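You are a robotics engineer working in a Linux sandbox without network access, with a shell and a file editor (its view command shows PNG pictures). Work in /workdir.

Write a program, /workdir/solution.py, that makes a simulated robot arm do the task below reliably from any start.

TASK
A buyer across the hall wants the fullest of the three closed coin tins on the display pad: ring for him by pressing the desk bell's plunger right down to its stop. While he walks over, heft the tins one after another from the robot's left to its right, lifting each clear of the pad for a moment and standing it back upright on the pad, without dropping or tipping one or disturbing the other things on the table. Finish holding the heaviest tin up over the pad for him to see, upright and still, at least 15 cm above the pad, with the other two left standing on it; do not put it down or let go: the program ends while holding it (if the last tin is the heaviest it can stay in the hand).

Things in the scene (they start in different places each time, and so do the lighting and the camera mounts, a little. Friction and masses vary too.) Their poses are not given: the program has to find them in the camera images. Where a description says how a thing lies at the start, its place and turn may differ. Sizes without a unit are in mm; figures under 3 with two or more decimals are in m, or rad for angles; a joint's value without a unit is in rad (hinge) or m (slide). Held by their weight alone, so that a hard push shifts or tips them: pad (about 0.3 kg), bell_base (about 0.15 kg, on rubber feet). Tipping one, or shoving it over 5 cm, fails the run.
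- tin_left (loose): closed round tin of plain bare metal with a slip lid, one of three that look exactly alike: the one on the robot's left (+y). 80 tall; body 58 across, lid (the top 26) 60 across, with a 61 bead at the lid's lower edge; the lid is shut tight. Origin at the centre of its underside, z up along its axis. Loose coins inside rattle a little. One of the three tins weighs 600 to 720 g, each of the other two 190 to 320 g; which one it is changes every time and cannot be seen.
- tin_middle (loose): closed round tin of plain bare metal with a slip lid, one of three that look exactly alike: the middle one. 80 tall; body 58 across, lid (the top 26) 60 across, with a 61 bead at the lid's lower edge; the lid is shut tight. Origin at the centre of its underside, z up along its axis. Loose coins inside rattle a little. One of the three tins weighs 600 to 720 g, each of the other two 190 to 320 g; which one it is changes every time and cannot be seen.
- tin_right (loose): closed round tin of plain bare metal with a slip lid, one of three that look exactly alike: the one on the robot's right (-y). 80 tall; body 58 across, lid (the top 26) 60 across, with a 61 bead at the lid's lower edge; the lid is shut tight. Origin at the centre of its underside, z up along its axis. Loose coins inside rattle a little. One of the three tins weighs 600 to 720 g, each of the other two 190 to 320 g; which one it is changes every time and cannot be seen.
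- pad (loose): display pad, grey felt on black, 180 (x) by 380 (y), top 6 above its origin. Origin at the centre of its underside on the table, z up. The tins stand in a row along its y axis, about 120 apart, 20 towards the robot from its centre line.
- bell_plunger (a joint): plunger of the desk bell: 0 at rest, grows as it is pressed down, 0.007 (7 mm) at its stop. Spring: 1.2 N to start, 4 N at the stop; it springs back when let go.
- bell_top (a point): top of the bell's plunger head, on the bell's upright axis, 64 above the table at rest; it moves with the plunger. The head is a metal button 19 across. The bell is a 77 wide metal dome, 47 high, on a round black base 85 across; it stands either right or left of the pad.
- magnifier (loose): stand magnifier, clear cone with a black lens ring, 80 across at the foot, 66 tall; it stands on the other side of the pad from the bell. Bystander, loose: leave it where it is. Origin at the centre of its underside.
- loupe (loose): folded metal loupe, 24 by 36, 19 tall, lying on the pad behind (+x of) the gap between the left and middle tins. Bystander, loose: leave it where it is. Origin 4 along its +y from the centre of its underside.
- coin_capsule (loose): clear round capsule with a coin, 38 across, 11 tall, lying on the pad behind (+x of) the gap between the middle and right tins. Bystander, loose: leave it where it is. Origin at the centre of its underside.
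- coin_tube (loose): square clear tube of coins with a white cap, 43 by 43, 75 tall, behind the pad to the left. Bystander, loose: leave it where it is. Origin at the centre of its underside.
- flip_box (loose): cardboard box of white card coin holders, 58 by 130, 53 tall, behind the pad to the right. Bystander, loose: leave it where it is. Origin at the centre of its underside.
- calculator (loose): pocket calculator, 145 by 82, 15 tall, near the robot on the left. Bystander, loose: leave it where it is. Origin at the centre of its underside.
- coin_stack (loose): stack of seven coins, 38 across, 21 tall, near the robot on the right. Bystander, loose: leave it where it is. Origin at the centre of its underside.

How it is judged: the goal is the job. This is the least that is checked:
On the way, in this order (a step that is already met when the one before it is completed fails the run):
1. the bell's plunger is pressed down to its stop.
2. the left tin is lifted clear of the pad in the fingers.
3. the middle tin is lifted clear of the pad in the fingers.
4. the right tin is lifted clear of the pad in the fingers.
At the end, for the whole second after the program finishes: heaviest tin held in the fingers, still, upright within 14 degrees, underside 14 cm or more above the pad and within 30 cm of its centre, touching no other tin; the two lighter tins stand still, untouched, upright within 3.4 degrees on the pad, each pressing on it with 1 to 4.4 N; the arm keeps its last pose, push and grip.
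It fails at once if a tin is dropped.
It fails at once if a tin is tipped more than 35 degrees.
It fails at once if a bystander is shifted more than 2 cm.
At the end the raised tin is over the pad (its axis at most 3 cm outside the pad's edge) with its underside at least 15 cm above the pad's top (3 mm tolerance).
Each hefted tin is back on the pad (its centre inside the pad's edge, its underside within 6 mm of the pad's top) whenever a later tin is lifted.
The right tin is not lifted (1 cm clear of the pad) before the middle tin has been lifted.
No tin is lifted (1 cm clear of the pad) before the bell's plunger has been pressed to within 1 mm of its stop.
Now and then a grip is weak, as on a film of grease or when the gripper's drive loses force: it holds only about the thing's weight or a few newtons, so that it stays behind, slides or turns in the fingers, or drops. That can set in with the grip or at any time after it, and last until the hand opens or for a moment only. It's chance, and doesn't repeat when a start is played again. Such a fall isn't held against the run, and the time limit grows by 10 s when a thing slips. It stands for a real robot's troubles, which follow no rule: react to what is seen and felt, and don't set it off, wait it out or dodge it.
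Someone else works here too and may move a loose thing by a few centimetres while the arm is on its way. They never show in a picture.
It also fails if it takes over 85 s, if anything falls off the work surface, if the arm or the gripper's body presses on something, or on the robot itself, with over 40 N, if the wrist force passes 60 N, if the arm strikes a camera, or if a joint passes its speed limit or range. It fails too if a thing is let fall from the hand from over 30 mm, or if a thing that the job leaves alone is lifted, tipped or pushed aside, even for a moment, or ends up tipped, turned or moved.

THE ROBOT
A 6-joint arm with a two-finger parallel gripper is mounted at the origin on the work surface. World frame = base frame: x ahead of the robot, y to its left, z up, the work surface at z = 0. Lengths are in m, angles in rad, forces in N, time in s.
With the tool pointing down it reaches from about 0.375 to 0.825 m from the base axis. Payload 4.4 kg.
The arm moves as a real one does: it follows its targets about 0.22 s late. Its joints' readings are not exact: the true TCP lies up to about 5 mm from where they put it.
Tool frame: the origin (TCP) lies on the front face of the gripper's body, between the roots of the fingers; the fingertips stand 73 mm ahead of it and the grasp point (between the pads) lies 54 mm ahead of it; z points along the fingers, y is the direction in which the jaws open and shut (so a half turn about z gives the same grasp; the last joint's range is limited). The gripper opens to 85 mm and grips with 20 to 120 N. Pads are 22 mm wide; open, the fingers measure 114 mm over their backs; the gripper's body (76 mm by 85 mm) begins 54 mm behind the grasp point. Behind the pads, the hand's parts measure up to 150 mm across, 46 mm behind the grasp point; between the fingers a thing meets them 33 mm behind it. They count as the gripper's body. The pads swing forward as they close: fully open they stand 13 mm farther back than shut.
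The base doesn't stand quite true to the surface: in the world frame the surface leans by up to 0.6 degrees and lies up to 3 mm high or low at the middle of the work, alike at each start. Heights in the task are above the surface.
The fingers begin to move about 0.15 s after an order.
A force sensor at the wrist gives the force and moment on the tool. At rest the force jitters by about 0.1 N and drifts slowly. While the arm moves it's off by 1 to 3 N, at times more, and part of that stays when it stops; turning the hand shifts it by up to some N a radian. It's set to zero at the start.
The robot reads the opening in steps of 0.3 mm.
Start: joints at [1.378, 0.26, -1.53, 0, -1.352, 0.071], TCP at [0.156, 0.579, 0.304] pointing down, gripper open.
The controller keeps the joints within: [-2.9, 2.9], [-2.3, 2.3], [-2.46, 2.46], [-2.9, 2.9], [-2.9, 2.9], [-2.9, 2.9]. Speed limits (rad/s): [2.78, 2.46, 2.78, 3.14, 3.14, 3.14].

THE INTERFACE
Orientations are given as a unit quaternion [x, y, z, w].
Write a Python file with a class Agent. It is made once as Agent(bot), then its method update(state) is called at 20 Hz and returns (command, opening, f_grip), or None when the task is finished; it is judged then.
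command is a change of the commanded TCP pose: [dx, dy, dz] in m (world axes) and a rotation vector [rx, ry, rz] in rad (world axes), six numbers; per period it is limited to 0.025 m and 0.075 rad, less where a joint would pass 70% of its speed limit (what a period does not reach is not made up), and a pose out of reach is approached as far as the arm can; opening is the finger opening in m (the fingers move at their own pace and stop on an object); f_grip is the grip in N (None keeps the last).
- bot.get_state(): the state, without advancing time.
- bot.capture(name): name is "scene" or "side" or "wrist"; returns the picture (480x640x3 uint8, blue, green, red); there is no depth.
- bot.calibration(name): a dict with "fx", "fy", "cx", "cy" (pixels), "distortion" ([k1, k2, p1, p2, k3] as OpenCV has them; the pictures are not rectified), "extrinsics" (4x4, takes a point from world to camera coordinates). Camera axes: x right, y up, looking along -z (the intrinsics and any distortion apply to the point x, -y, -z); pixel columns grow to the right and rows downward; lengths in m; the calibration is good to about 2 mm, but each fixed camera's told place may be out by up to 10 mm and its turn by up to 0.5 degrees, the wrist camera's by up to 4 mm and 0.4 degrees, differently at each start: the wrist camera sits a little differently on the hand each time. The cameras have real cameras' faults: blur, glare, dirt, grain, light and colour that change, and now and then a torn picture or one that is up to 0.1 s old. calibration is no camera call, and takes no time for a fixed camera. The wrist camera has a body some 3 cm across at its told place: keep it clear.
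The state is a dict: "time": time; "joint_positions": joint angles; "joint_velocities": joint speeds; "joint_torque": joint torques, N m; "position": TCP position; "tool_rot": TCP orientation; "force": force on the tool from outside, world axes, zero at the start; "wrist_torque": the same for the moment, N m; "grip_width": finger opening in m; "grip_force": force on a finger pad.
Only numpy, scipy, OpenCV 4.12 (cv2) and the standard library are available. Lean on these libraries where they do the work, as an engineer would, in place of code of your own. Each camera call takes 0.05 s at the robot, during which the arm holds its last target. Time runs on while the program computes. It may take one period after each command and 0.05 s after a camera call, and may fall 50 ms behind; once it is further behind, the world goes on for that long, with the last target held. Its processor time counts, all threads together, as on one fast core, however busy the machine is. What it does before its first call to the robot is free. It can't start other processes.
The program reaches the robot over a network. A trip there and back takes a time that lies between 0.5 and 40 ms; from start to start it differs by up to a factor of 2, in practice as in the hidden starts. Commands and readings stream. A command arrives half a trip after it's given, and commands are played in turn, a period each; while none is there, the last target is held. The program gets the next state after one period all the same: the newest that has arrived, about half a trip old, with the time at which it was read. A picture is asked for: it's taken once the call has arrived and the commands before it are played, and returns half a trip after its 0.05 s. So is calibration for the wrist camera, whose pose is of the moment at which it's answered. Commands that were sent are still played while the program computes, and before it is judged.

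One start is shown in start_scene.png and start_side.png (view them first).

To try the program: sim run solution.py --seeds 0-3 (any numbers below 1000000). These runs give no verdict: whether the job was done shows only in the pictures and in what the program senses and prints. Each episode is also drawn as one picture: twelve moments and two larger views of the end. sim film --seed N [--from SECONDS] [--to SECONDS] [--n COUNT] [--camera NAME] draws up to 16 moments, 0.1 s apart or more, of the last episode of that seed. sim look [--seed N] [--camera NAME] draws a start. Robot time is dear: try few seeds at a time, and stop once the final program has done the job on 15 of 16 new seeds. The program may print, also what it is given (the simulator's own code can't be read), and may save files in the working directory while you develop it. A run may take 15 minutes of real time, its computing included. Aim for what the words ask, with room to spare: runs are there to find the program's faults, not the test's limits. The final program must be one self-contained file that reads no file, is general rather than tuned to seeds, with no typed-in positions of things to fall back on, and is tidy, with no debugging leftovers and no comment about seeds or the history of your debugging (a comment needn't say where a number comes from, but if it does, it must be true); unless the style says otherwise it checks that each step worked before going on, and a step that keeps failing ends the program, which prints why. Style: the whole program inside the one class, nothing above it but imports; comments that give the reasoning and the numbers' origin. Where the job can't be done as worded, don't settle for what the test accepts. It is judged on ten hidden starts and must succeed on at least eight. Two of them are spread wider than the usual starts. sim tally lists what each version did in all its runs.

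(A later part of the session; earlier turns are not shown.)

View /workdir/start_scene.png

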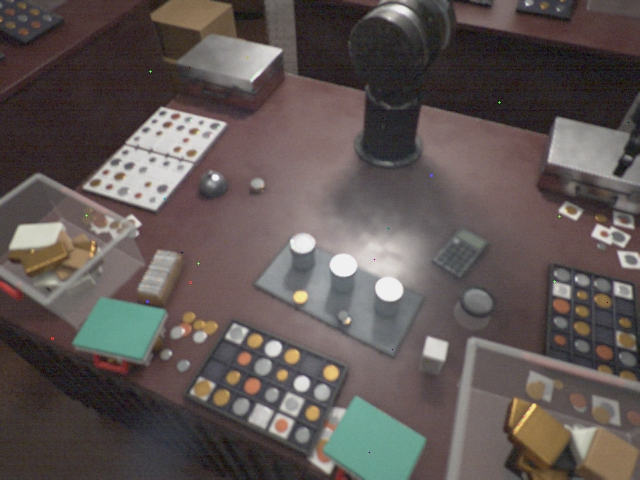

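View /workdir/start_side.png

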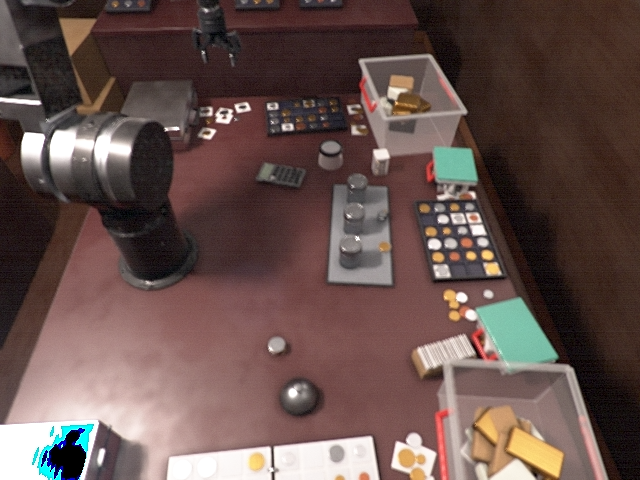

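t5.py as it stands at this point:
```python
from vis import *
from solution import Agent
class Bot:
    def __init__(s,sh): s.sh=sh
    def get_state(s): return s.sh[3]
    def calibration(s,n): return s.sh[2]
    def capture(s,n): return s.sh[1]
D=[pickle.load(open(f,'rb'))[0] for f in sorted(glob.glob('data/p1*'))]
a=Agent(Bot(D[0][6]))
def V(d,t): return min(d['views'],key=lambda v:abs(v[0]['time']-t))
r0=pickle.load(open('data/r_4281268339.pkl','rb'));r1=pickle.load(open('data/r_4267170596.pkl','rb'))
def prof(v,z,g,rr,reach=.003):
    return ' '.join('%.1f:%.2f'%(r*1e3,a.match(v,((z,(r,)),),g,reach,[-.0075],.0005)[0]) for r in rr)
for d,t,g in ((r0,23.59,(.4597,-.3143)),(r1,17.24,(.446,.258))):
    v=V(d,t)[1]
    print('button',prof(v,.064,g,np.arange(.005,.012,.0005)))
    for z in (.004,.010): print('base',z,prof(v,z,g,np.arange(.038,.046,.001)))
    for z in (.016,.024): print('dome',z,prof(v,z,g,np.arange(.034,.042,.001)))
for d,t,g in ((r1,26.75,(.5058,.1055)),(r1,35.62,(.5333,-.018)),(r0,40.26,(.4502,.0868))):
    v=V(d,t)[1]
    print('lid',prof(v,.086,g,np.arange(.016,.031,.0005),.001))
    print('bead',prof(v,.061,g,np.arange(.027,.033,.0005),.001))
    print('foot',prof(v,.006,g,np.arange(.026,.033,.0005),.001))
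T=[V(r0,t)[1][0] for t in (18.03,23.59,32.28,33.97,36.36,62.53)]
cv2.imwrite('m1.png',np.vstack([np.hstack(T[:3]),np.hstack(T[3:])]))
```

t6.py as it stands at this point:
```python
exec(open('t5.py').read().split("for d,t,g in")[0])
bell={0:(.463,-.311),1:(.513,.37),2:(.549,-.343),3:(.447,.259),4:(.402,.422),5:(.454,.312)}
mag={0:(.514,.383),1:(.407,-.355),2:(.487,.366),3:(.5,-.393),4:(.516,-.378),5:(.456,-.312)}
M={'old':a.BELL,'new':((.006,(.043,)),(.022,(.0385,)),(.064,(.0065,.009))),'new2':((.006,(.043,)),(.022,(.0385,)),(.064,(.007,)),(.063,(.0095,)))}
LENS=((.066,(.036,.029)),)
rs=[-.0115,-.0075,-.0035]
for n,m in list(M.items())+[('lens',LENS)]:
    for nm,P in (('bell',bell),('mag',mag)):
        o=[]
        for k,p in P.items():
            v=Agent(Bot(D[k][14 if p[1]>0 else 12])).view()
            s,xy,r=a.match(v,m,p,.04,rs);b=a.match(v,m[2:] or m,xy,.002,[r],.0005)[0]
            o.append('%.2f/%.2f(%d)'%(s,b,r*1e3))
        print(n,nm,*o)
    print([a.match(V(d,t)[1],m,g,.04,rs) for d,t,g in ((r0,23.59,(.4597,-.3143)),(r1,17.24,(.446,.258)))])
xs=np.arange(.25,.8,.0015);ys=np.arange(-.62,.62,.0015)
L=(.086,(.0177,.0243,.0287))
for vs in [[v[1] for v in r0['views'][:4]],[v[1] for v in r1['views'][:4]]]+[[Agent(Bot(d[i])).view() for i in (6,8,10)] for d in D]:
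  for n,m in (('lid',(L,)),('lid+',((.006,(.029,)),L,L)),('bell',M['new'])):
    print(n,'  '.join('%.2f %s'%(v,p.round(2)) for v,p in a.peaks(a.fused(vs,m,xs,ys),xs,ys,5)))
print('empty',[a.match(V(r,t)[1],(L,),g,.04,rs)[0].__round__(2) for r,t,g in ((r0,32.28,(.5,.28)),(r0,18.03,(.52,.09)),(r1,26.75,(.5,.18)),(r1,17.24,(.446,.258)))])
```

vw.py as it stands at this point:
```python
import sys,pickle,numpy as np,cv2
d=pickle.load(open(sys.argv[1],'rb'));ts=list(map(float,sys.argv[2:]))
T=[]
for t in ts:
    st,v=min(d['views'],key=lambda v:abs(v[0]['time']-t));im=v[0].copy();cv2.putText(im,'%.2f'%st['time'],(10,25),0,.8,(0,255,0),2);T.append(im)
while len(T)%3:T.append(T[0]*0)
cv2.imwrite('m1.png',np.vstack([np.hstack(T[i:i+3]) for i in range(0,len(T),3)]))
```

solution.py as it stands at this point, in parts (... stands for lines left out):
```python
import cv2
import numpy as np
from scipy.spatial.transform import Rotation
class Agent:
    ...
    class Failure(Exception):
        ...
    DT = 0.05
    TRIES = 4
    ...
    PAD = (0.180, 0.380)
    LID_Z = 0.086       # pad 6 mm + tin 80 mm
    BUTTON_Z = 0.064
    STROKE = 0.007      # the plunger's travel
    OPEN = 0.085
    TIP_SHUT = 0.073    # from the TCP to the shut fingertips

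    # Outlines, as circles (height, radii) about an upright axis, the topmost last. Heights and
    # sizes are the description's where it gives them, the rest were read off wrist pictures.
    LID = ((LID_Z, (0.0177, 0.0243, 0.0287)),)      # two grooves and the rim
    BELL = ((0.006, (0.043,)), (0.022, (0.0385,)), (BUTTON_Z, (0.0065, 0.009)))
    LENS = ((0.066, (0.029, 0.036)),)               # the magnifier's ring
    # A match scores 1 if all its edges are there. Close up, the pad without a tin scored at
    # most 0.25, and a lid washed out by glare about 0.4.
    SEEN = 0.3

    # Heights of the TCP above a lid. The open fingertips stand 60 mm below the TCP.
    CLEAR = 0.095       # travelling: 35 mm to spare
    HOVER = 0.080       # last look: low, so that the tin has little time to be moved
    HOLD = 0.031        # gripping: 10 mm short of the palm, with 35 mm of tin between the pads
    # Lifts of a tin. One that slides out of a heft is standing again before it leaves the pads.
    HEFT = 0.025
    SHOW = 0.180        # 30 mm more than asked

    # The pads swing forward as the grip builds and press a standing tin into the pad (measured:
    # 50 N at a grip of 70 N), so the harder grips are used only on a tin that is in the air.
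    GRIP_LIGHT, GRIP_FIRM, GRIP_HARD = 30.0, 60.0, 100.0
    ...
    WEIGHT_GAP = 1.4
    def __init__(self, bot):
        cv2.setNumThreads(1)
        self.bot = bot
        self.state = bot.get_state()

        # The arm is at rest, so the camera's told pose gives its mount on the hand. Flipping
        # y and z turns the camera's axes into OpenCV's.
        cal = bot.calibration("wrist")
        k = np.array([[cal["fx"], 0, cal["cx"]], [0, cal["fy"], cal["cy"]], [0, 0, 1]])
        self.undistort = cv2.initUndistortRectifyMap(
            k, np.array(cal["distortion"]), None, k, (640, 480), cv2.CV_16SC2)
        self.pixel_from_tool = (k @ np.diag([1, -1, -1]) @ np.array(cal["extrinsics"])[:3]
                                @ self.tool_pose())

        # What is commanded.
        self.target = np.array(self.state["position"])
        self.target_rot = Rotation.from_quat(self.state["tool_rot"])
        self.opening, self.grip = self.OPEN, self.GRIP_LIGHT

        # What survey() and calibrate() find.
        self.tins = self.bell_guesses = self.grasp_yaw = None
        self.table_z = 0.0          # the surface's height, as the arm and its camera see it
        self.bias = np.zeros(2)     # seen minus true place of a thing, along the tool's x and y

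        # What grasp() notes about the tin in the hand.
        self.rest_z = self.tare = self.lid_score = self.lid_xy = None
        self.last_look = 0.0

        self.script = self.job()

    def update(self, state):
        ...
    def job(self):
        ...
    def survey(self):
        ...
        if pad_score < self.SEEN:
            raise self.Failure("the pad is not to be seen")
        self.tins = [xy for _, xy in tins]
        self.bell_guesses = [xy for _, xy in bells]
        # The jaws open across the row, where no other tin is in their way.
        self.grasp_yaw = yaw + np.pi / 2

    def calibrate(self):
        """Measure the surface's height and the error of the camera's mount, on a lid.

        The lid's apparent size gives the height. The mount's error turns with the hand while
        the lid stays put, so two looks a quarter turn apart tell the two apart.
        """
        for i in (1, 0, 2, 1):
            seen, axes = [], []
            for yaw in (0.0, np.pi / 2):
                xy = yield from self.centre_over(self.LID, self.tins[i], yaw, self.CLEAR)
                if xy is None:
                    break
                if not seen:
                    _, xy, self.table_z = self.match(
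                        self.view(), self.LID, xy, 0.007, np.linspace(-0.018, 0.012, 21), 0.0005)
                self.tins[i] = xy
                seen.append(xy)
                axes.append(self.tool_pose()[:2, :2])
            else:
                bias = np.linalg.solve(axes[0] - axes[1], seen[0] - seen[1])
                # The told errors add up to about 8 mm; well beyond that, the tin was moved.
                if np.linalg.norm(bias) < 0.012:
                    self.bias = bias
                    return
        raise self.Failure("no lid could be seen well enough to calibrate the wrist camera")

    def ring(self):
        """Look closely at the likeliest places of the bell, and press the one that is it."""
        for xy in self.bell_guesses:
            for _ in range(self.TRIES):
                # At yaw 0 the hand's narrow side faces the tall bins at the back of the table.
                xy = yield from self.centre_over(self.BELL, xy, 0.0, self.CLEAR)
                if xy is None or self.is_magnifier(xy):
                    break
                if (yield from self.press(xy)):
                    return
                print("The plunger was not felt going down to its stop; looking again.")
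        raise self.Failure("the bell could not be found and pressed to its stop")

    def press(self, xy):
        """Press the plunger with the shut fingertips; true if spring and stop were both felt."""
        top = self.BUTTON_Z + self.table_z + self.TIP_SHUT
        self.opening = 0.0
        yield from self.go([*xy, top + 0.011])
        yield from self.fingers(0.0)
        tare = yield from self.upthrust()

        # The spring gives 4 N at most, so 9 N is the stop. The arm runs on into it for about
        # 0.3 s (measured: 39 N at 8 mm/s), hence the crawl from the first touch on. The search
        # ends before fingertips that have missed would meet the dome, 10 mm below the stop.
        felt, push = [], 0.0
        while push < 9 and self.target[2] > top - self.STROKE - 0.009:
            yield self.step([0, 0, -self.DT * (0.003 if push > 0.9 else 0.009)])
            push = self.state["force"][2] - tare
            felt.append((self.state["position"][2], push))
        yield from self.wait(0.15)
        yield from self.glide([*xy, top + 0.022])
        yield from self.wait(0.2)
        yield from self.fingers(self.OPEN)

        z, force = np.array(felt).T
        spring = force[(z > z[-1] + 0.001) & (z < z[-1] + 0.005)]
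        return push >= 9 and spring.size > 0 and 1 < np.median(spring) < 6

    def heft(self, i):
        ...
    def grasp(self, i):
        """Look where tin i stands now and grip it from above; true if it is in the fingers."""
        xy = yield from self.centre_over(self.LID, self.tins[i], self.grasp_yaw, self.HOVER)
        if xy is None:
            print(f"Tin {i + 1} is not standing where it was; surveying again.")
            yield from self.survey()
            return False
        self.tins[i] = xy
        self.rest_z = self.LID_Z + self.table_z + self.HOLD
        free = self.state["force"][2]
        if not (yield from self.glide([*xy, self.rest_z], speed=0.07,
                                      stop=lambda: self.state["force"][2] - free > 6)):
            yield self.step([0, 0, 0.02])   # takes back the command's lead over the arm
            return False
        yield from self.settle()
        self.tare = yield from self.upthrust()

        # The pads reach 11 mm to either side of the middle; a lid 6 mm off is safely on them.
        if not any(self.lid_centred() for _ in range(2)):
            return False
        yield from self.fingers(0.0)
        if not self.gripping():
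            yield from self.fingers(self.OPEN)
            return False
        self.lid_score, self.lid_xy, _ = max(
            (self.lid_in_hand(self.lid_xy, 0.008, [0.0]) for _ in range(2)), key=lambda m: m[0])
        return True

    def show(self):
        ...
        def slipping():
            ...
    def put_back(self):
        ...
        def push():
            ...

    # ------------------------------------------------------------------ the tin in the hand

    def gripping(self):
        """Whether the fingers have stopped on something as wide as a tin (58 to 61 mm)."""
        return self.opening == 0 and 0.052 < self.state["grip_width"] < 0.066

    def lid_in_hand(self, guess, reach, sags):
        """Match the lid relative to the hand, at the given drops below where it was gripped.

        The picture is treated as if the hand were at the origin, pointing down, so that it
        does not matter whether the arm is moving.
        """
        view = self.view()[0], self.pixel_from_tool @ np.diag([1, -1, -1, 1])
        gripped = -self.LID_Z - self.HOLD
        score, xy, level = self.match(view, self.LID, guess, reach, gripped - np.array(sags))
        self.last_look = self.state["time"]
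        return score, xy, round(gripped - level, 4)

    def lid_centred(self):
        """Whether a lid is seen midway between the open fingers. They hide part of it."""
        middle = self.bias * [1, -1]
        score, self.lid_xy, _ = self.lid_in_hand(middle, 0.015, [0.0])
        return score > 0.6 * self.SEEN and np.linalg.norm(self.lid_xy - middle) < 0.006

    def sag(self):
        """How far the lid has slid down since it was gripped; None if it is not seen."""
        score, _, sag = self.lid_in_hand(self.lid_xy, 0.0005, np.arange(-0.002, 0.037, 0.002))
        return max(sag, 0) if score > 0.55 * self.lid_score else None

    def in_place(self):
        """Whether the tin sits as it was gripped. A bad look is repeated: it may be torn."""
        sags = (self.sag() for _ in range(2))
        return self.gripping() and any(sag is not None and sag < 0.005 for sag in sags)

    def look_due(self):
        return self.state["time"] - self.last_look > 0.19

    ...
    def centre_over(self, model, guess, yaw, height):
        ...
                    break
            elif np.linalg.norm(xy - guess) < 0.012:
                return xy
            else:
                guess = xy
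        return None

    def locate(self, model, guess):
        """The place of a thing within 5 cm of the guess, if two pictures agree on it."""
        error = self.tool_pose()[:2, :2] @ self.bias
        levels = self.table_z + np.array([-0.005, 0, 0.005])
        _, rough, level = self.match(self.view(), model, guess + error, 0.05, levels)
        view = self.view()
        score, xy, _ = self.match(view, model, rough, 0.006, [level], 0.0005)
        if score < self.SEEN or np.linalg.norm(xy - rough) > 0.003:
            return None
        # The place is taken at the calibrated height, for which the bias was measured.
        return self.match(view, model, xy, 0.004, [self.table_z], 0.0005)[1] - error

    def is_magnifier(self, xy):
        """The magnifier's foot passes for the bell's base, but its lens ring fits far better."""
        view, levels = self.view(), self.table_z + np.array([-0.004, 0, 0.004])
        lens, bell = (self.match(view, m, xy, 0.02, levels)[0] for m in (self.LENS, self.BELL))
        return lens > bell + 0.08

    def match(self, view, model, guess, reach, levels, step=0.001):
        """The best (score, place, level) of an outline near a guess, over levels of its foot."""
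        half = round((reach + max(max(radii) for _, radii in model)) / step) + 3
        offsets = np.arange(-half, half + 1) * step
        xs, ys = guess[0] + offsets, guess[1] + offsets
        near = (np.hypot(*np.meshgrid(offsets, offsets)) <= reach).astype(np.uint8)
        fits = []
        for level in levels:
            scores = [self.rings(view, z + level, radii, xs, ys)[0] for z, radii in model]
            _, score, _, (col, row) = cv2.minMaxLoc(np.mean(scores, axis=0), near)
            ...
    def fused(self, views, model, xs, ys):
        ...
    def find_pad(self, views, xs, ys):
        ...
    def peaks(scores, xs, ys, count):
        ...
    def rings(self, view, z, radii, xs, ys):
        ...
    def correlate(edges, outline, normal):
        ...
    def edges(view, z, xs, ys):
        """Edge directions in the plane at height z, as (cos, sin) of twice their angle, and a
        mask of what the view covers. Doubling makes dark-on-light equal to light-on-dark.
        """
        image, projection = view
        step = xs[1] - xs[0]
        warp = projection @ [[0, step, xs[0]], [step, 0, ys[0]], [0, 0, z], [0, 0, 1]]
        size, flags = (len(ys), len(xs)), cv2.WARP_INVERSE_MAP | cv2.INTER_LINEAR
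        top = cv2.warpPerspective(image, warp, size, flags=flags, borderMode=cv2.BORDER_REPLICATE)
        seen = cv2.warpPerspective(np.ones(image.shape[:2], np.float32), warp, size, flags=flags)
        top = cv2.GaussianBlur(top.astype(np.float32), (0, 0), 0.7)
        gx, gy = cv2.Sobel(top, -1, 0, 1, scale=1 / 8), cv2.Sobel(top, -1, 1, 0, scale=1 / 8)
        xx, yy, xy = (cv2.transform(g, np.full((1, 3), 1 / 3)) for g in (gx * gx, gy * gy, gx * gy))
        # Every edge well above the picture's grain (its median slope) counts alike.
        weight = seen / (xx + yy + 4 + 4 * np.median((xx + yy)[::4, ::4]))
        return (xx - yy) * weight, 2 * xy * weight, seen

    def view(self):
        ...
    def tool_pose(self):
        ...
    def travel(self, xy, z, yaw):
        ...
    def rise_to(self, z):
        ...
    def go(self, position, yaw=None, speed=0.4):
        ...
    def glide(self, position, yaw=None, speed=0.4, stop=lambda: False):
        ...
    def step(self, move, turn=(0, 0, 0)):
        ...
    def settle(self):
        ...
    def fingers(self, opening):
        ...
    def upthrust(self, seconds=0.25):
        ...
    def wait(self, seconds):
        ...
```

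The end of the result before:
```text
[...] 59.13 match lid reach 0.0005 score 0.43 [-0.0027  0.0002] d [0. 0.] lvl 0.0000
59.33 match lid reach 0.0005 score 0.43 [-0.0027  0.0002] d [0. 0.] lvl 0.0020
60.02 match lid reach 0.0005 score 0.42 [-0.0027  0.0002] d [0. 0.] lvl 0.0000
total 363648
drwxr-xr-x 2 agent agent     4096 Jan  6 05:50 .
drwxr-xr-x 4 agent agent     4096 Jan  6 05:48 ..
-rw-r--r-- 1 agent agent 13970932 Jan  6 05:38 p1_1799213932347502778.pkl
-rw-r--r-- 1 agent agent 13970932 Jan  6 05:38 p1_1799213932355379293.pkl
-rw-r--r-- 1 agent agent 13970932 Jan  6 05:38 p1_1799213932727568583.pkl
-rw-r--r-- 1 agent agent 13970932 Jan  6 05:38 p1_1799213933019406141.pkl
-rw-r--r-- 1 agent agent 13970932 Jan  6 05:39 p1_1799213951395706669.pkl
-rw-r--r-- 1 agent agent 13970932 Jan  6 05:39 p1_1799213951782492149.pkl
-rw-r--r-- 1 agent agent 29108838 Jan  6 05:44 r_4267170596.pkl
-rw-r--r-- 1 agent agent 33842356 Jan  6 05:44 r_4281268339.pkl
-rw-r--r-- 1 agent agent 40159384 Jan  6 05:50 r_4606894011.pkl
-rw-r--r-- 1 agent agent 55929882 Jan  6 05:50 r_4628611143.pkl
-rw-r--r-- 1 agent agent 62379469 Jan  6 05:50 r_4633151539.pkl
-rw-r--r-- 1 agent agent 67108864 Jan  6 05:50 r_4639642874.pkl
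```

```bash
cd /workdir; python3 vw.py data/r_4628611143.pkl 16.15 18.02 10.54; cp m1.png m2.png; python3 vw.py data/r_4606894011.pkl 11.1 18.58 40.25; python3 -c "
import cv2,numpy as np
cv2.imwrite('m1.png',np.vstack([cv2.imread('m2.png'),cv2.imread('m1.png')]))"
cat > t7.py <<'E'
exec(open('t5.py').read().split("for d,t,g in")[0])
import solution,inspect,textwrap
r2,r4,r5=[pickle.load(open('data/r_%s.pkl'%n,'rb')) for n in (4628611143,4606894011,4633151539)]
src=textwrap.dedent(inspect.getsource(Agent.edges))
lv=np.arange(-.018,.003,.003)
for fl,md in ((4,4),(1,4),(.3,4),(1,8),(1,2)):
    ns=dict(vars(solution));exec(src.replace('4 + 4 *','%g + %g *'%(fl,md)),ns);Agent.edges=ns['edges']
    print('floor',fl,md)
    B=((r0,23.59,(.4597,-.3143)),(r1,17.24,(.446,.258)),(r2,16.15,(.551,-.346)),(r2,18.02,(.551,-.346)),(r4,18.58,(.398,.433)))
    for st in (.001,.0005):
        print(' bell',st,['%.2f/%.2f(%d)'%(m[0],a.match(V(d,t)[1],a.LENS,g,.02,lv,st)[0],m[2]*1e3) for d,t,g in B for m in [a.match(V(d,t)[1],a.BELL,g,.006,lv,st)]])
        print(' lid ',st,['%.2f(%d)'%(m[0],m[2]*1e3) for d,t,g in ((r0,32.28,(.478,.202)),(r0,18.03,(.446,.09)),(r1,26.75,(.5058,.1055)),(r2,10.54,(.51,-.016)),(r4,11.1,(.524,.093)),(r4,12.92,(.524,.093)),(r4,38.37,(.524,.093))) for m in [a.match(V(d,t)[1],a.LID,g,.008,lv,st)]])
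        print(' empty',st,[round(a.match(V(r,t)[1],m,g,.04,lv,st)[0],2) for m in (a.LID,a.BELL) for r,t,g in ((r0,32.28,(.5,.30)),(r0,18.03,(.54,.09)),(r1,26.75,(.5,.2)),(r2,10.54,(.6,0.)))])
    o=[]
    for d,t in ((r0,33.97),(r1,28.46),(r2,28.73),(r2,37.03),(r4,28.64),(r4,40.25)):
        v=V(d,t)[1][0],d['P']@np.diag([1,-1,-1,1]);m=a.match(v,a.LID,(0,0),.015,-.117+np.arange(-.012,.0121,.002));o.append('%.2f %s %d'%(m[0],(m[1]*1e3).round(),round((m[2]+.117)*1e3)))
    print(' hand',o)
E
python3 t7.py
```

View /workdir/m1.png

```text
floor 4 4
 bell 0.001 ['0.41/0.40(-3)', '0.57/0.36(-6)', '0.28/0.27(-12)', '0.39/0.46(-3)', '0.53/0.47(-12)']
 lid  0.001 ['0.41(-12)', '0.51(-9)', '0.63(-15)', '0.52(-12)', '0.63(-15)', '0.62(-18)', '0.43(-12)']
 empty 0.001 [0.22, 0.26, 0.24, 0.18, 0.14, 0.19, 0.1, 0.17]
 bell 0.0005 ['0.40/0.35(-6)', '0.57/0.37(-9)', '0.27/0.24(-6)', '0.43/0.36(-6)', '0.51/0.43(-12)']
 lid  0.0005 ['0.48(-6)', '0.62(-6)', '0.69(-6)', '0.62(-9)', '0.68(-12)', '0.69(-15)', '0.62(-12)']
 empty 0.0005 [0.16, 0.19, 0.19, 0.17, 0.1, 0.18, 0.08, 0.14]
 hand ['0.46 [-6.  0.] -4', '0.46 [-4.  4.] -2', '0.51 [-4.  0.] -2', '0.50 [-6. -1.] -4', '0.29 [ 4. -1.] 4', '0.27 [ 8. -1.] 4']
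floor 1 4
 bell 0.001 ['0.43/0.44(-3)', '0.58/0.37(-6)', '0.31/0.30(-12)', '0.40/0.53(-3)', '0.54/0.49(-12)']
 lid  0.001 ['0.46(-15)', '0.53(-9)', '0.65(-15)', '0.53(-12)', '0.64(-15)', '0.63(-18)', '0.44(-12)']
 empty 0.001 [0.24, 0.28, 0.26, 0.21, 0.17, 0.2, 0.12, 0.19]
 bell 0.0005 ['0.43/0.40(-6)', '0.60/0.39(-9)', '0.33/0.31(-6)', '0.47/0.43(-6)', '0.53/0.45(-12)']
 lid  0.0005 ['0.54(-9)', '0.64(-6)', '0.71(-6)', '0.63(-9)', '0.69(-12)', '0.70(-15)', '0.63(-12)']
 empty 0.0005 [0.2, 0.21, 0.23, 0.2, 0.13, 0.19, 0.1, 0.15]
 hand ['0.47 [-6.  0.] -4', '0.47 [-3.  4.] 0', '0.52 [-4.  0.] -2', '0.51 [-6. -1.] -4', '0.29 [ 4. -1.] 4', '0.28 [ 8. -1.] 4']
floor 0.3 4
 bell 0.001 ['0.44/0.45(-3)', '0.58/0.38(-6)', '0.32/0.31(-12)', '0.41/0.55(-3)', '0.55/0.49(-12)']
 lid  0.001 ['0.48(-15)', '0.54(-9)', '0.65(-15)', '0.53(-12)', '0.64(-15)', '0.63(-18)', '0.44(-12)']
 empty 0.001 [0.24, 0.29, 0.27, 0.22, 0.18, 0.21, 0.13, 0.19]
 bell 0.0005 ['0.43/0.41(-6)', '0.61/0.39(-9)', '0.35/0.33(-6)', '0.48/0.45(-6)', '0.53/0.45(-12)']
 lid  0.0005 ['0.57(-9)', '0.65(-6)', '0.71(-6)', '0.64(-9)', '0.69(-12)', '0.70(-15)', '0.64(-12)']
 empty 0.0005 [0.21, 0.21, 0.24, 0.22, 0.14, 0.19, 0.11, 0.16]
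 hand ['0.47 [-6.  0.] -4', '0.47 [-3.  4.] 0', '0.52 [-4.  0.] -2', '0.51 [-6. -1.] -4', '0.29 [ 4. -1.] 4', '0.28 [ 8. -1.] 4']
floor 1 8
 bell 0.001 ['0.37/0.37(-3)', '0.51/0.31(-6)', '0.24/0.22(-12)', '0.33/0.44(-3)', '0.46/0.40(-12)']
 lid  0.001 ['0.42(-15)', '0.49(-9)', '0.59(-15)', '0.47(-6)', '0.60(-15)', '0.59(-18)', '0.36(-12)']
 empty 0.001 [0.2, 0.25, 0.24, 0.18, 0.13, 0.19, 0.1, 0.17]
 bell 0.0005 ['0.38/0.34(-6)', '0.54/0.35(-6)', '0.27/0.24(-6)', '0.40/0.36(-6)', '0.46/0.39(-12)']
 lid  0.0005 ['0.51(-9)', '0.61(-6)', '0.66(-6)', '0.59(-9)', '0.65(-12)', '0.66(-15)', '0.57(-12)']
 empty 0.0005 [0.17, 0.19, 0.2, 0.18, 0.1, 0.18, 0.09, 0.15]
 hand ['0.41 [-6.  0.] -4', '0.42 [-3.  4.] 0', '0.45 [-4.  0.] -2', '0.46 [-6. -1.] -4', '0.24 [ 4. -1.] 4', '0.23 [ 8. -1.] 4']
floor 1 2
 bell 0.001 ['0.48/0.49(-3)', '0.63/0.43(-6)', '0.38/0.38(-12)', '0.48/0.59(-6)', '0.61/0.56(-12)']
 lid  0.001 ['0.49(-15)', '0.57(-9)', '0.69(-15)', '0.58(-9)', '0.67(-15)', '0.67(-15)', '0.50(-12)']
 empty 0.001 [0.26, 0.31, 0.29, 0.24, 0.2, 0.22, 0.14, 0.2]
 bell 0.0005 ['0.46/0.44(-6)', '0.65/0.42(-9)', '0.38/0.37(-6)', '0.53/0.49(-6)', '0.58/0.50(-12)']
 lid  0.0005 ['0.56(-9)', '0.66(-6)', '0.74(-6)', '0.66(-9)', '0.71(-12)', '0.73(-12)', '0.68(-12)']
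 empty 0.0005 [0.22, 0.23, 0.25, 0.22, 0.14, 0.19, 0.12, 0.16]
 hand ['0.53 [-6.  0.] -4', '0.50 [-4.  4.] -2', '0.57 [-4.  0.] -2', '0.54 [-6. -1.] -4', '0.33 [ 4. -1.] 4', '0.32 [ 4. -2.] -4']
```

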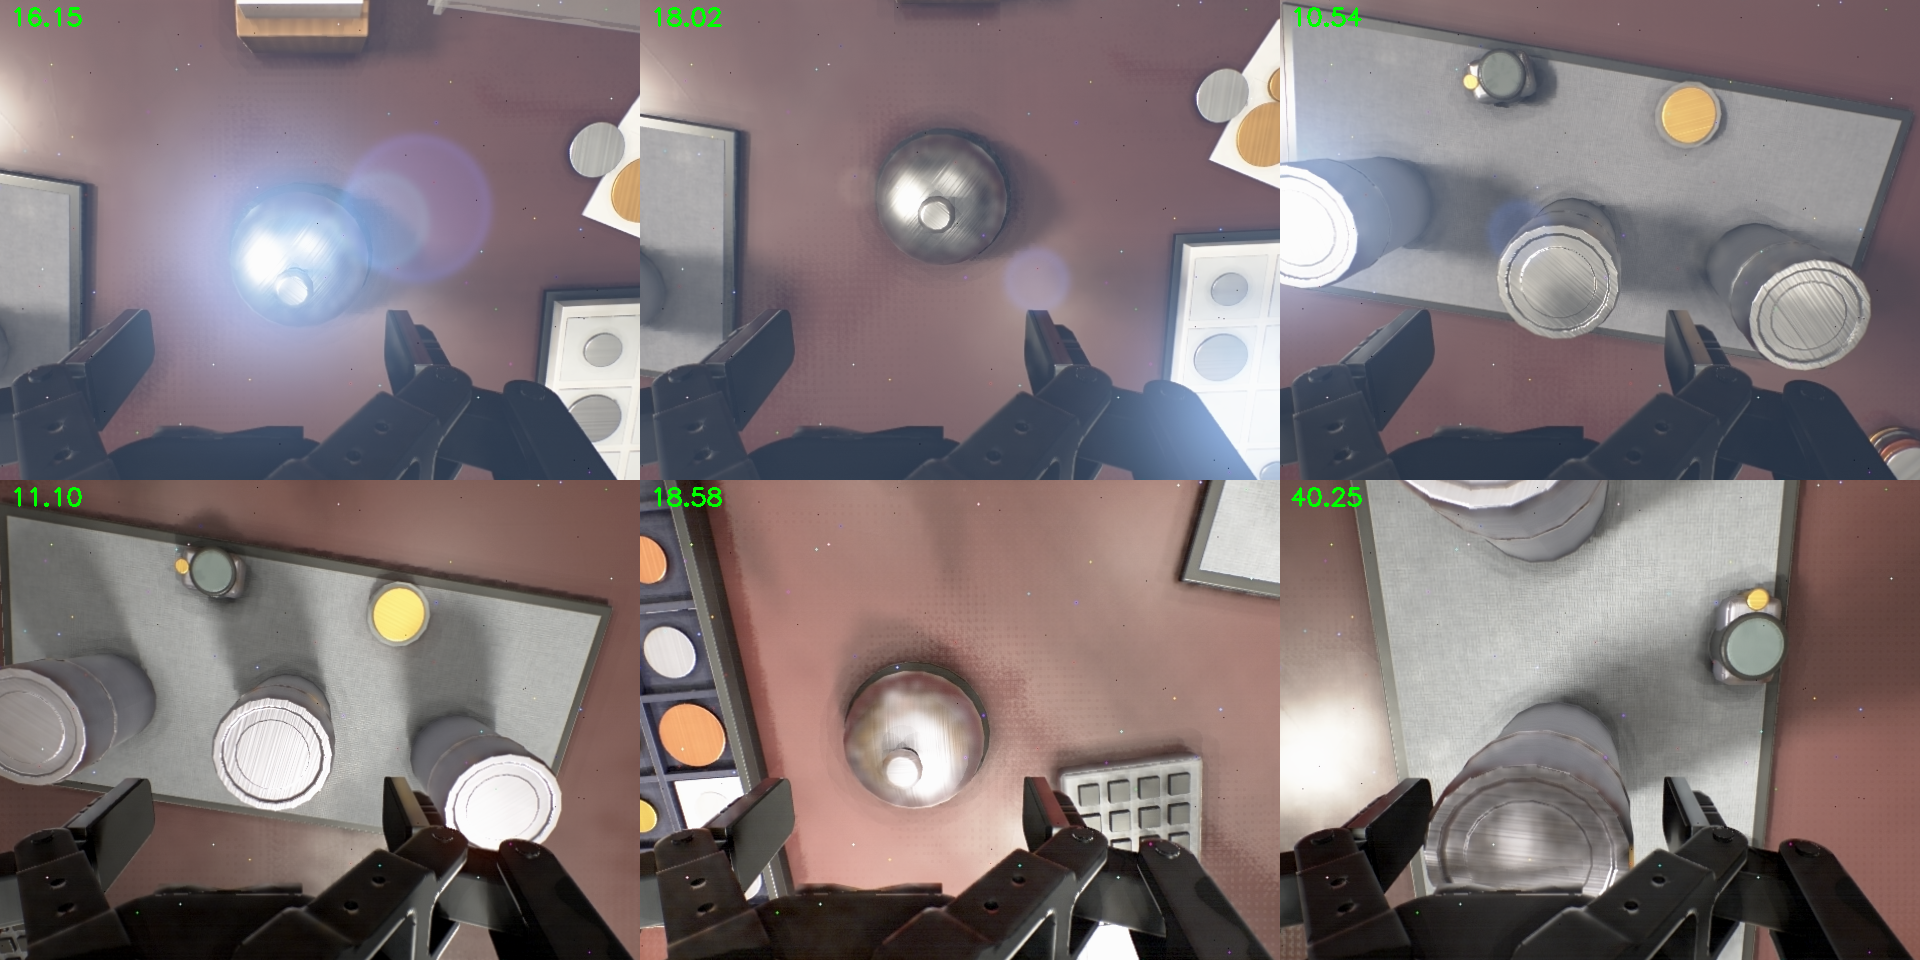

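```bash
cd /workdir; sed -i 's/xx + yy + 4 + 4 \* np.median/xx + yy + 1 + 3 * np.median/' solution.py; cat > t8.py <<'E'
exec(open('t5.py').read().split("for d,t,g in")[0])
r2,r4,r5=[pickle.load(open('data/r_%s.pkl'%n,'rb')) for n in (4628611143,4606894011,4633151539)]
TIN=((.006,(.029,)),(.061,(.0305,)))+a.LID
for nm,M in (('lid',a.LID),('tin',TIN),('tin2',TIN+a.LID)):
  print(nm)
  for d,t0,t1 in ((r0,34.81,36.36),(r0,58.83,62.53),(r1,46.22,49.83),(r2,54.58,60.02),(r4,32.6,34.23),(r4,40.25,43.52),(r5,54.5,61)):
    f=lambda t:(V(d,t)[1][0],d['P']@np.diag([1,-1,-1,1]))
    m=a.match(f(t0),M,(0,0),.012,-.117+np.arange(-.008,.0121,.002))
    print('%.2f'%m[0],(m[1]*1e3).round(),round((m[2]+.117)*1e3),' '.join('%.2f'%a.match(f(t1),M,m[1],.0005,[m[2]-s])[0] for s in np.arange(-.002,.036,.002)))
bell={0:(.463,-.311),1:(.513,.37),2:(.549,-.343),3:(.447,.259),4:(.402,.422),5:(.454,.312)}
mag={0:(.514,.383),1:(.407,-.355),2:(.487,.366),3:(.5,-.393),4:(.516,-.378),5:(.456,-.312)}
lv=[-.0125,-.0075,-.0025]
def tri(v,p):
    b=a.match(v,a.BELL,p,.02,lv,.0005);return '%.2f/%.2f/%.2f'%(b[0],a.match(v,a.LENS,b[1],.02,lv,.0005)[0],a.match(v,a.BELL[2:],b[1],.003,lv,.0005)[0])
for nm,P in (('bell',bell),('mag',mag)):
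    print(nm,[tri(Agent(Bot(D[k][14 if p[1]>0 else 12])).view(),p) for k,p in P.items()])
print([tri(V(d,t)[1],g) for d,t,g in ((r0,23.59,(.4597,-.3143)),(r1,17.24,(.446,.258)),(r2,16.15,(.551,-.346)),(r2,18.02,(.551,-.346)),(r4,18.58,(.398,.433)))])
E
python3 t8.py
```

```text
lid
0.43 [ 0. -3.] -2 0.35 0.39 0.35 0.32 0.34 0.31 0.29 0.26 0.25 0.24 0.22 0.18 0.16 0.13 0.10 0.08 0.07 0.05 0.04
0.44 [-6.  0.] -4 0.36 0.38 0.38 0.37 0.34 0.29 0.30 0.31 0.31 0.29 0.26 0.22 0.19 0.19 0.17 0.15 0.13 0.13 0.15
0.38 [-5.  4.] -4 0.33 0.37 0.34 0.29 0.31 0.30 0.29 0.29 0.28 0.25 0.22 0.20 0.20 0.16 0.13 0.10 0.09 0.07 0.05
0.54 [-5.  1.] -4 0.46 0.51 0.50 0.43 0.38 0.35 0.35 0.35 0.33 0.29 0.27 0.23 0.18 0.17 0.17 0.15 0.16 0.16 0.14
0.28 [5. 5.] -2 0.23 0.23 0.21 0.21 0.21 0.19 0.18 0.15 0.11 0.10 0.08 0.09 0.07 0.04 0.03 0.02 0.00 -0.03 -0.04
0.30 [ 6. -1.] 0 0.23 0.22 0.22 0.21 0.19 0.18 0.17 0.16 0.12 0.10 0.10 0.07 0.06 0.06 0.05 0.03 0.02 0.03 0.02
0.54 [-1.  0.] -4 0.34 0.38 0.37 0.37 0.37 0.34 0.35 0.37 0.38 0.37 0.30 0.29 0.26 0.23 0.20 0.17 0.14 0.11 0.10
tin
0.30 [-7. -1.] -4 0.26 0.28 0.27 0.27 0.27 0.22 0.20 0.19 0.17 0.17 0.15 0.14 0.13 0.13 0.14 0.14 0.13 0.12 0.12
0.33 [-5.  0.] -4 0.31 0.31 0.30 0.25 0.20 0.19 0.16 0.14 0.13 0.13 0.12 0.11 0.11 0.10 0.10 0.09 0.09 0.08 0.08
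0.26 [-5.  4.] -2 0.26 0.28 0.29 0.27 0.22 0.20 0.18 0.17 0.16 0.15 0.14 0.12 0.12 0.11 0.10 0.07 0.06 0.05 0.05
0.36 [-5.  0.] -4 0.34 0.34 0.32 0.28 0.23 0.20 0.19 0.16 0.14 0.12 0.10 0.10 0.09 0.09 0.10 0.09 0.10 0.10 0.10
0.21 [-2.  2.] -8 0.19 0.18 0.17 0.16 0.15 0.13 0.11 0.08 0.07 0.06 0.04 0.03 0.03 0.03 0.05 0.05 0.04 0.04 0.05
0.26 [-3.  3.] -8 0.21 0.21 0.18 0.16 0.16 0.16 0.16 0.14 0.14 0.13 0.12 0.12 0.13 0.13 0.13 0.15 0.14 0.13 0.13
0.37 [1. 0.] 0 0.27 0.30 0.30 0.26 0.23 0.20 0.19 0.17 0.15 0.15 0.13 0.09 0.08 0.07 0.06 0.05 0.05 0.05 0.06
tin2
0.32 [-7. -1.] -4 0.28 0.31 0.29 0.31 0.30 0.25 0.22 0.22 0.21 0.21 0.19 0.17 0.16 0.16 0.16 0.16 0.15 0.14 0.13
0.35 [-5. -1.] -2 0.31 0.34 0.33 0.30 0.26 0.22 0.21 0.19 0.18 0.17 0.17 0.16 0.13 0.13 0.12 0.12 0.11 0.11 0.11
0.29 [-5.  4.] -4 0.29 0.31 0.29 0.24 0.22 0.21 0.20 0.19 0.18 0.17 0.15 0.14 0.13 0.11 0.09 0.07 0.06 0.05 0.04
0.40 [-5.  0.] -4 0.37 0.38 0.36 0.31 0.27 0.23 0.22 0.20 0.19 0.16 0.13 0.13 0.12 0.11 0.12 0.11 0.11 0.12 0.11
0.22 [-2.  2.] -8 0.18 0.18 0.17 0.18 0.17 0.15 0.13 0.10 0.10 0.08 0.07 0.05 0.04 0.05 0.05 0.05 0.04 0.04 0.04
0.25 [-2.  3.] -6 0.22 0.22 0.18 0.16 0.17 0.16 0.17 0.15 0.14 0.15 0.13 0.11 0.11 0.11 0.11 0.12 0.12 0.10 0.09
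0.41 [1. 0.] 0 0.28 0.31 0.32 0.29 0.27 0.24 0.23 0.21 0.21 0.21 0.19 0.15 0.13 0.12 0.10 0.08 0.08 0.07 0.07
bell ['0.56/0.48/0.48', '0.67/0.66/0.66', '0.69/0.49/0.63', '0.41/0.28/0.32', '0.42/0.24/0.44', '0.60/0.47/0.56']
mag ['0.37/0.72/0.16', '0.25/0.72/0.12', '0.38/0.79/0.20', '0.40/0.60/0.10', '0.38/0.71/0.06', '0.40/0.71/0.19']
['0.47/0.39/0.43', '0.66/0.40/0.67', '0.37/0.32/0.39', '0.57/0.44/0.60', '0.60/0.45/0.54']
```

```bash
cd /workdir; python3 - <<'E'
import re
s=open('solution.py').read()
def rep(a,b):
    global s
    assert s.count(a)==1,a
    s=s.replace(a,b)
def fn(name,body):
    global s
    m=re.search(r'    def %s\(.*?\n\n(?=    (def |# ---|@static))'%name,s,re.S); assert m,name
    s=s[:m.start()]+body.lstrip('\n')+'\n'+s[m.end():]
rep("""    BELL = ((0.006""","""    TIN = ((0.006, (0.029,)), (0.061, (0.0305,))) + LID     # foot, bead and lid
    BELL = ((0.006""")
rep("""    # most 0.25, and a lid washed out by glare about 0.4.""","""    # most 0.25, a bell behind a lens flare 0.37, and a lid washed out by glare over 0.5.""")
rep("HOLD = 0.031        # gripping: 10 mm short of the palm, with 35 mm of tin between the pads",
    "HOLD = 0.032        # gripping: 11 mm short of the palm, with some 35 mm of tin in the pads")
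rep("self.lid_score = self.lid_xy = None","self.as_gripped = None")
rep("""                                @ self.tool_pose())
""","""                                @ self.tool_pose())
        self.camera_on_tool = -np.linalg.solve(self.pixel_from_tool[:, :3],
                                               self.pixel_from_tool[:, 3])
""")
fn('calibrate','''
    def calibrate(self):
        """Measure the surface's height and the error of the camera's mount, on a lid.

        A lid is seen at its true place, plus the mount's error, which turns with the hand,
        plus the error of its height times the slant of the line of sight. Two looks a quarter
        turn apart and a third from the side tell the three apart.
        """
        for i in (1, 0, 2, 1):
            seen, terms = [], []
            for yaw, aside in ((0.0, None), (np.pi / 2, None), (np.pi / 2, [0.04, -0.08])):
                if aside is None:
                    xy = yield from self.centre_over(self.LID, self.tins[i], yaw, self.CLEAR)
                else:
                    yield from self.travel(self.tins[i] + aside, self.LID_Z + self.CLEAR, yaw)
                    xy = self.locate(self.LID, self.tins[i])
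                if xy is None:
                    break
                self.tins[i] = xy
                seen.append(xy)
                terms.append(np.c_[np.eye(2), self.tool_pose()[:2, :2], self.slant(xy, self.LID_Z)])
            else:
                seen, terms = np.concatenate(seen), np.vstack(terms)
                fit = np.linalg.lstsq(terms, seen, rcond=None)[0]
                # The told errors add up to about 8 mm sideways and 14 mm in height. Well
                # beyond that, or if the looks disagree, the tin was moved meanwhile.
                if (np.linalg.norm(fit[2:4]) < 0.011 and abs(fit[4]) < 0.018
                        and np.linalg.norm(terms @ fit - seen) < 0.003):
                    self.tins[i], self.bias, self.table_z = fit[:2], fit[2:4], fit[4]
                    return
        raise self.Failure("no lid could be seen well enough to calibrate the wrist camera")
''')
rep("top + 0.011","top + 0.012")
rep('''hence the crawl from the first touch on. The search
        # ends before fingertips that have missed would meet the dome, 10 mm below the stop.
        felt, push = [], 0.0
        while push < 9 and self.target[2] > top - self.STROKE - 0.009:
            yield self.step([0, 0, -self.DT * (0.003 if push > 0.9 else 0.009)])
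''','''hence the crawl from the first touch on, and
        # below the expected stop, where fingertips that have missed would meet the dome.
        felt, push, stop = [], 0.0, top - self.STROKE
        while push < 9 and self.target[2] > stop - 0.013:
            crawl = push > 0.9 or self.target[2] < stop
            yield self.step([0, 0, -self.DT * (0.003 if crawl else 0.009)])
''')
rep('''        # The pads reach 11 mm to either side of the middle; a lid 6 mm off is safely on them.
        if not any(self.lid_centred() for _ in range(2)):
            return False
''','''        if all(self.tin_off_centre() for _ in range(2)):
            return False
''')
rep('''        self.lid_score, self.lid_xy, _ = max(
            (self.lid_in_hand(self.lid_xy, 0.008, [0.0]) for _ in range(2)), key=lambda m: m[0])
''','''        looks = [self.tin_in_hand(self.hand_view(), [-0.003, 0, 0.003, 0.006]) for _ in range(2)]
        self.as_gripped = max(looks, key=lambda look: look[0])
''')
fn('lid_in_hand','''
    def hand_view(self):
        """A view as if the hand were at the origin, pointing down: it holds while the arm moves."""
        self.last_look = self.state["time"]
        return self.view()[0], self.pixel_from_tool @ np.diag([1, -1, -1, 1])

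    def tin_in_hand(self, view, drops, reach=0.007, xy=None):
        """The best (score, place, drop) of a tin between the pads, at drops below the usual hold.

        The hand hides much of the lid, so the tin's whole outline is used.
        """
        xy = self.bias * [1, -1] if xy is None else xy
        held = -self.LID_Z - self.HOLD
        score, xy, level = self.match(view, self.TIN, xy, reach, held - np.array(drops))
        return score, xy, held - level
''')
fn('lid_centred','''
    def tin_off_centre(self):
        """Whether the tin was moved during the descent, too far for pads that reach 11 mm aside."""
        view = self.hand_view()
        near, far = (self.tin_in_hand(view, [0, 0.004], reach)[0] for reach in (0.007, 0.045))
        return far > near + 0.04
''')
fn('sag','''
    def sag(self):
        """How far the tin has slid down since it was gripped; None if it is not seen there."""
        first_score, xy, first_drop = self.as_gripped
        drops = first_drop + np.arange(0, 0.037, 0.003)
        score, _, drop = self.tin_in_hand(self.hand_view(), drops, 0.0005, xy)
        return round(drop - first_drop, 3) if score > 0.55 * first_score else None
''')
fn('locate','''
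    def locate(self, model, guess):
        """The place of a thing within 5 cm of the guess, if two pictures agree on it."""
        error = self.tool_pose()[:2, :2] @ self.bias
        levels = self.table_z + np.linspace(-0.015, 0.015, 7)
        _, rough, level = self.match(self.view(), model, guess + error, 0.05, levels)
        levels = level + np.array([-0.003, 0, 0.003])
        score, xy, fine_level = self.match(self.view(), model, rough, 0.007, levels, 0.0005)

        # The level that fits best tells the thing's size more than its height (it scatters by
        # some 4 mm), so the line of sight is followed to the calibrated height.
        rough, xy = (p + self.slant(p, model[-1][0] + z) * (z - self.table_z)
                     for p, z in ((rough, level), (xy, fine_level)))
        if score < self.SEEN or np.linalg.norm(xy - rough) > 0.004:
            return None
        return xy - error

    def slant(self, xy, z):
        """How far the line of sight through a point runs sideways per metre that it falls."""
        camera = self.tool_pose()[:3] @ [*self.camera_on_tool, 1]
        return (xy - camera[:2]) / (camera[2] - z)
''')
fn('is_magnifier','''
    def is_magnifier(self, xy):
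        """The magnifier's foot passes for the bell's base, but its lens ring fits far better.

        Measured: by 0.2 or more on the magnifier, and not at all on the bell.
        """
        view, levels = self.view(), self.table_z + np.array([-0.005, 0, 0.005])
        lens, bell = (self.match(view, model, xy, 0.02, levels, 0.0005)[0]
                      for model in (self.LENS, self.BELL))
        return lens > bell + 0.1
''')
open('solution.py','w').write(s)
w=open('wrap.txt').read()
w=w.replace("s._views.append((s.state,v))","s._views.append((s.state,v))").replace("id(s.LID):'lid',","id(s.LID):'lid',id(s.TIN):'tin',")
w=w.replace("views=s._views,","views=[(a,(cv2.imencode('.jpg',v[0],[1,96])[1],v[1])) for a,v in s._views],")
open('wrap.txt','w').write(w)
v=open('vw.py').read().replace("im=v[0].copy()","im=cv2.imdecode(v[0],1)");open('vw.py','w').write(v)
E
cat solution.py wrap.txt > dev.py; sim run dev.py --seeds 4,6,7,8
```

```text
seed 4: ran (60.9 s, 1.13 s of it while the program computed)
  peaks (forces smoothed over 0.04 s; joint_speed as a share of its limit): {'wrist_N': 27.39, 'joint_speed': 0.6}
  printed:
    press True peak 17.2 stop err -1.4
    Stopped at 59.3 s: tin 3 from the left could not be gripped and lifted.
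    /workdir/data/r_4875852001.pkl bias [0.0003 0.0005] table -0.0079 lift 0.001
seed 6: ran (57.13 s, 1.18 s of it while the program computed)
  peaks (forces smoothed over 0.04 s; joint_speed as a share of its limit): {'wrist_N': 31.84, 'joint_speed': 0.59}
  printed:
    press True peak 15.9 stop err -8.9
    Holding up tin 3 from the left; weights [2.2 2.9 6.3] N.
    /workdir/data/r_4873067176.pkl bias [-0.0001  0.0013] table 0.0004 lift 0.180
seed 7: ran (41.58 s, 0.92 s of it while the program computed)
  peaks (forces smoothed over 0.04 s; joint_speed as a share of its limit): {'wrist_N': 16.9, 'joint_speed': 0.58}
  printed:
    press True peak 15.9 stop err -7.3
    Stopped at 40.1 s: tin 1 from the left could not be gripped and lifted.
    /workdir/data/r_4843249450.pkl bias [ 0.0001 -0.0002] table -0.0021 lift 0.001
seed 8: ran (39.63 s, 0.67 s of it while the program computed)
  peaks (forces smoothed over 0.04 s; joint_speed as a share of its limit): {'wrist_N': 13.99, 'joint_speed': 0.39}
  printed:
    press True peak 14.1 stop err 0.3
    Stopped at 38.1 s: tin 1 from the left could not be gripped and lifted.
    /workdir/data/r_4841470463.pkl bias [-0.0009 -0.0005] table -0.0037 lift 0.001
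seed 4 drawn, picture: /workdir/pics/film_17_4.png
seed 6 drawn, picture: /workdir/pics/film_17_6.png
seed 7 drawn, picture: /workdir/pics/film_17_7.png
seed 8 drawn, picture: /workdir/pics/film_17_8.png
4 run
```

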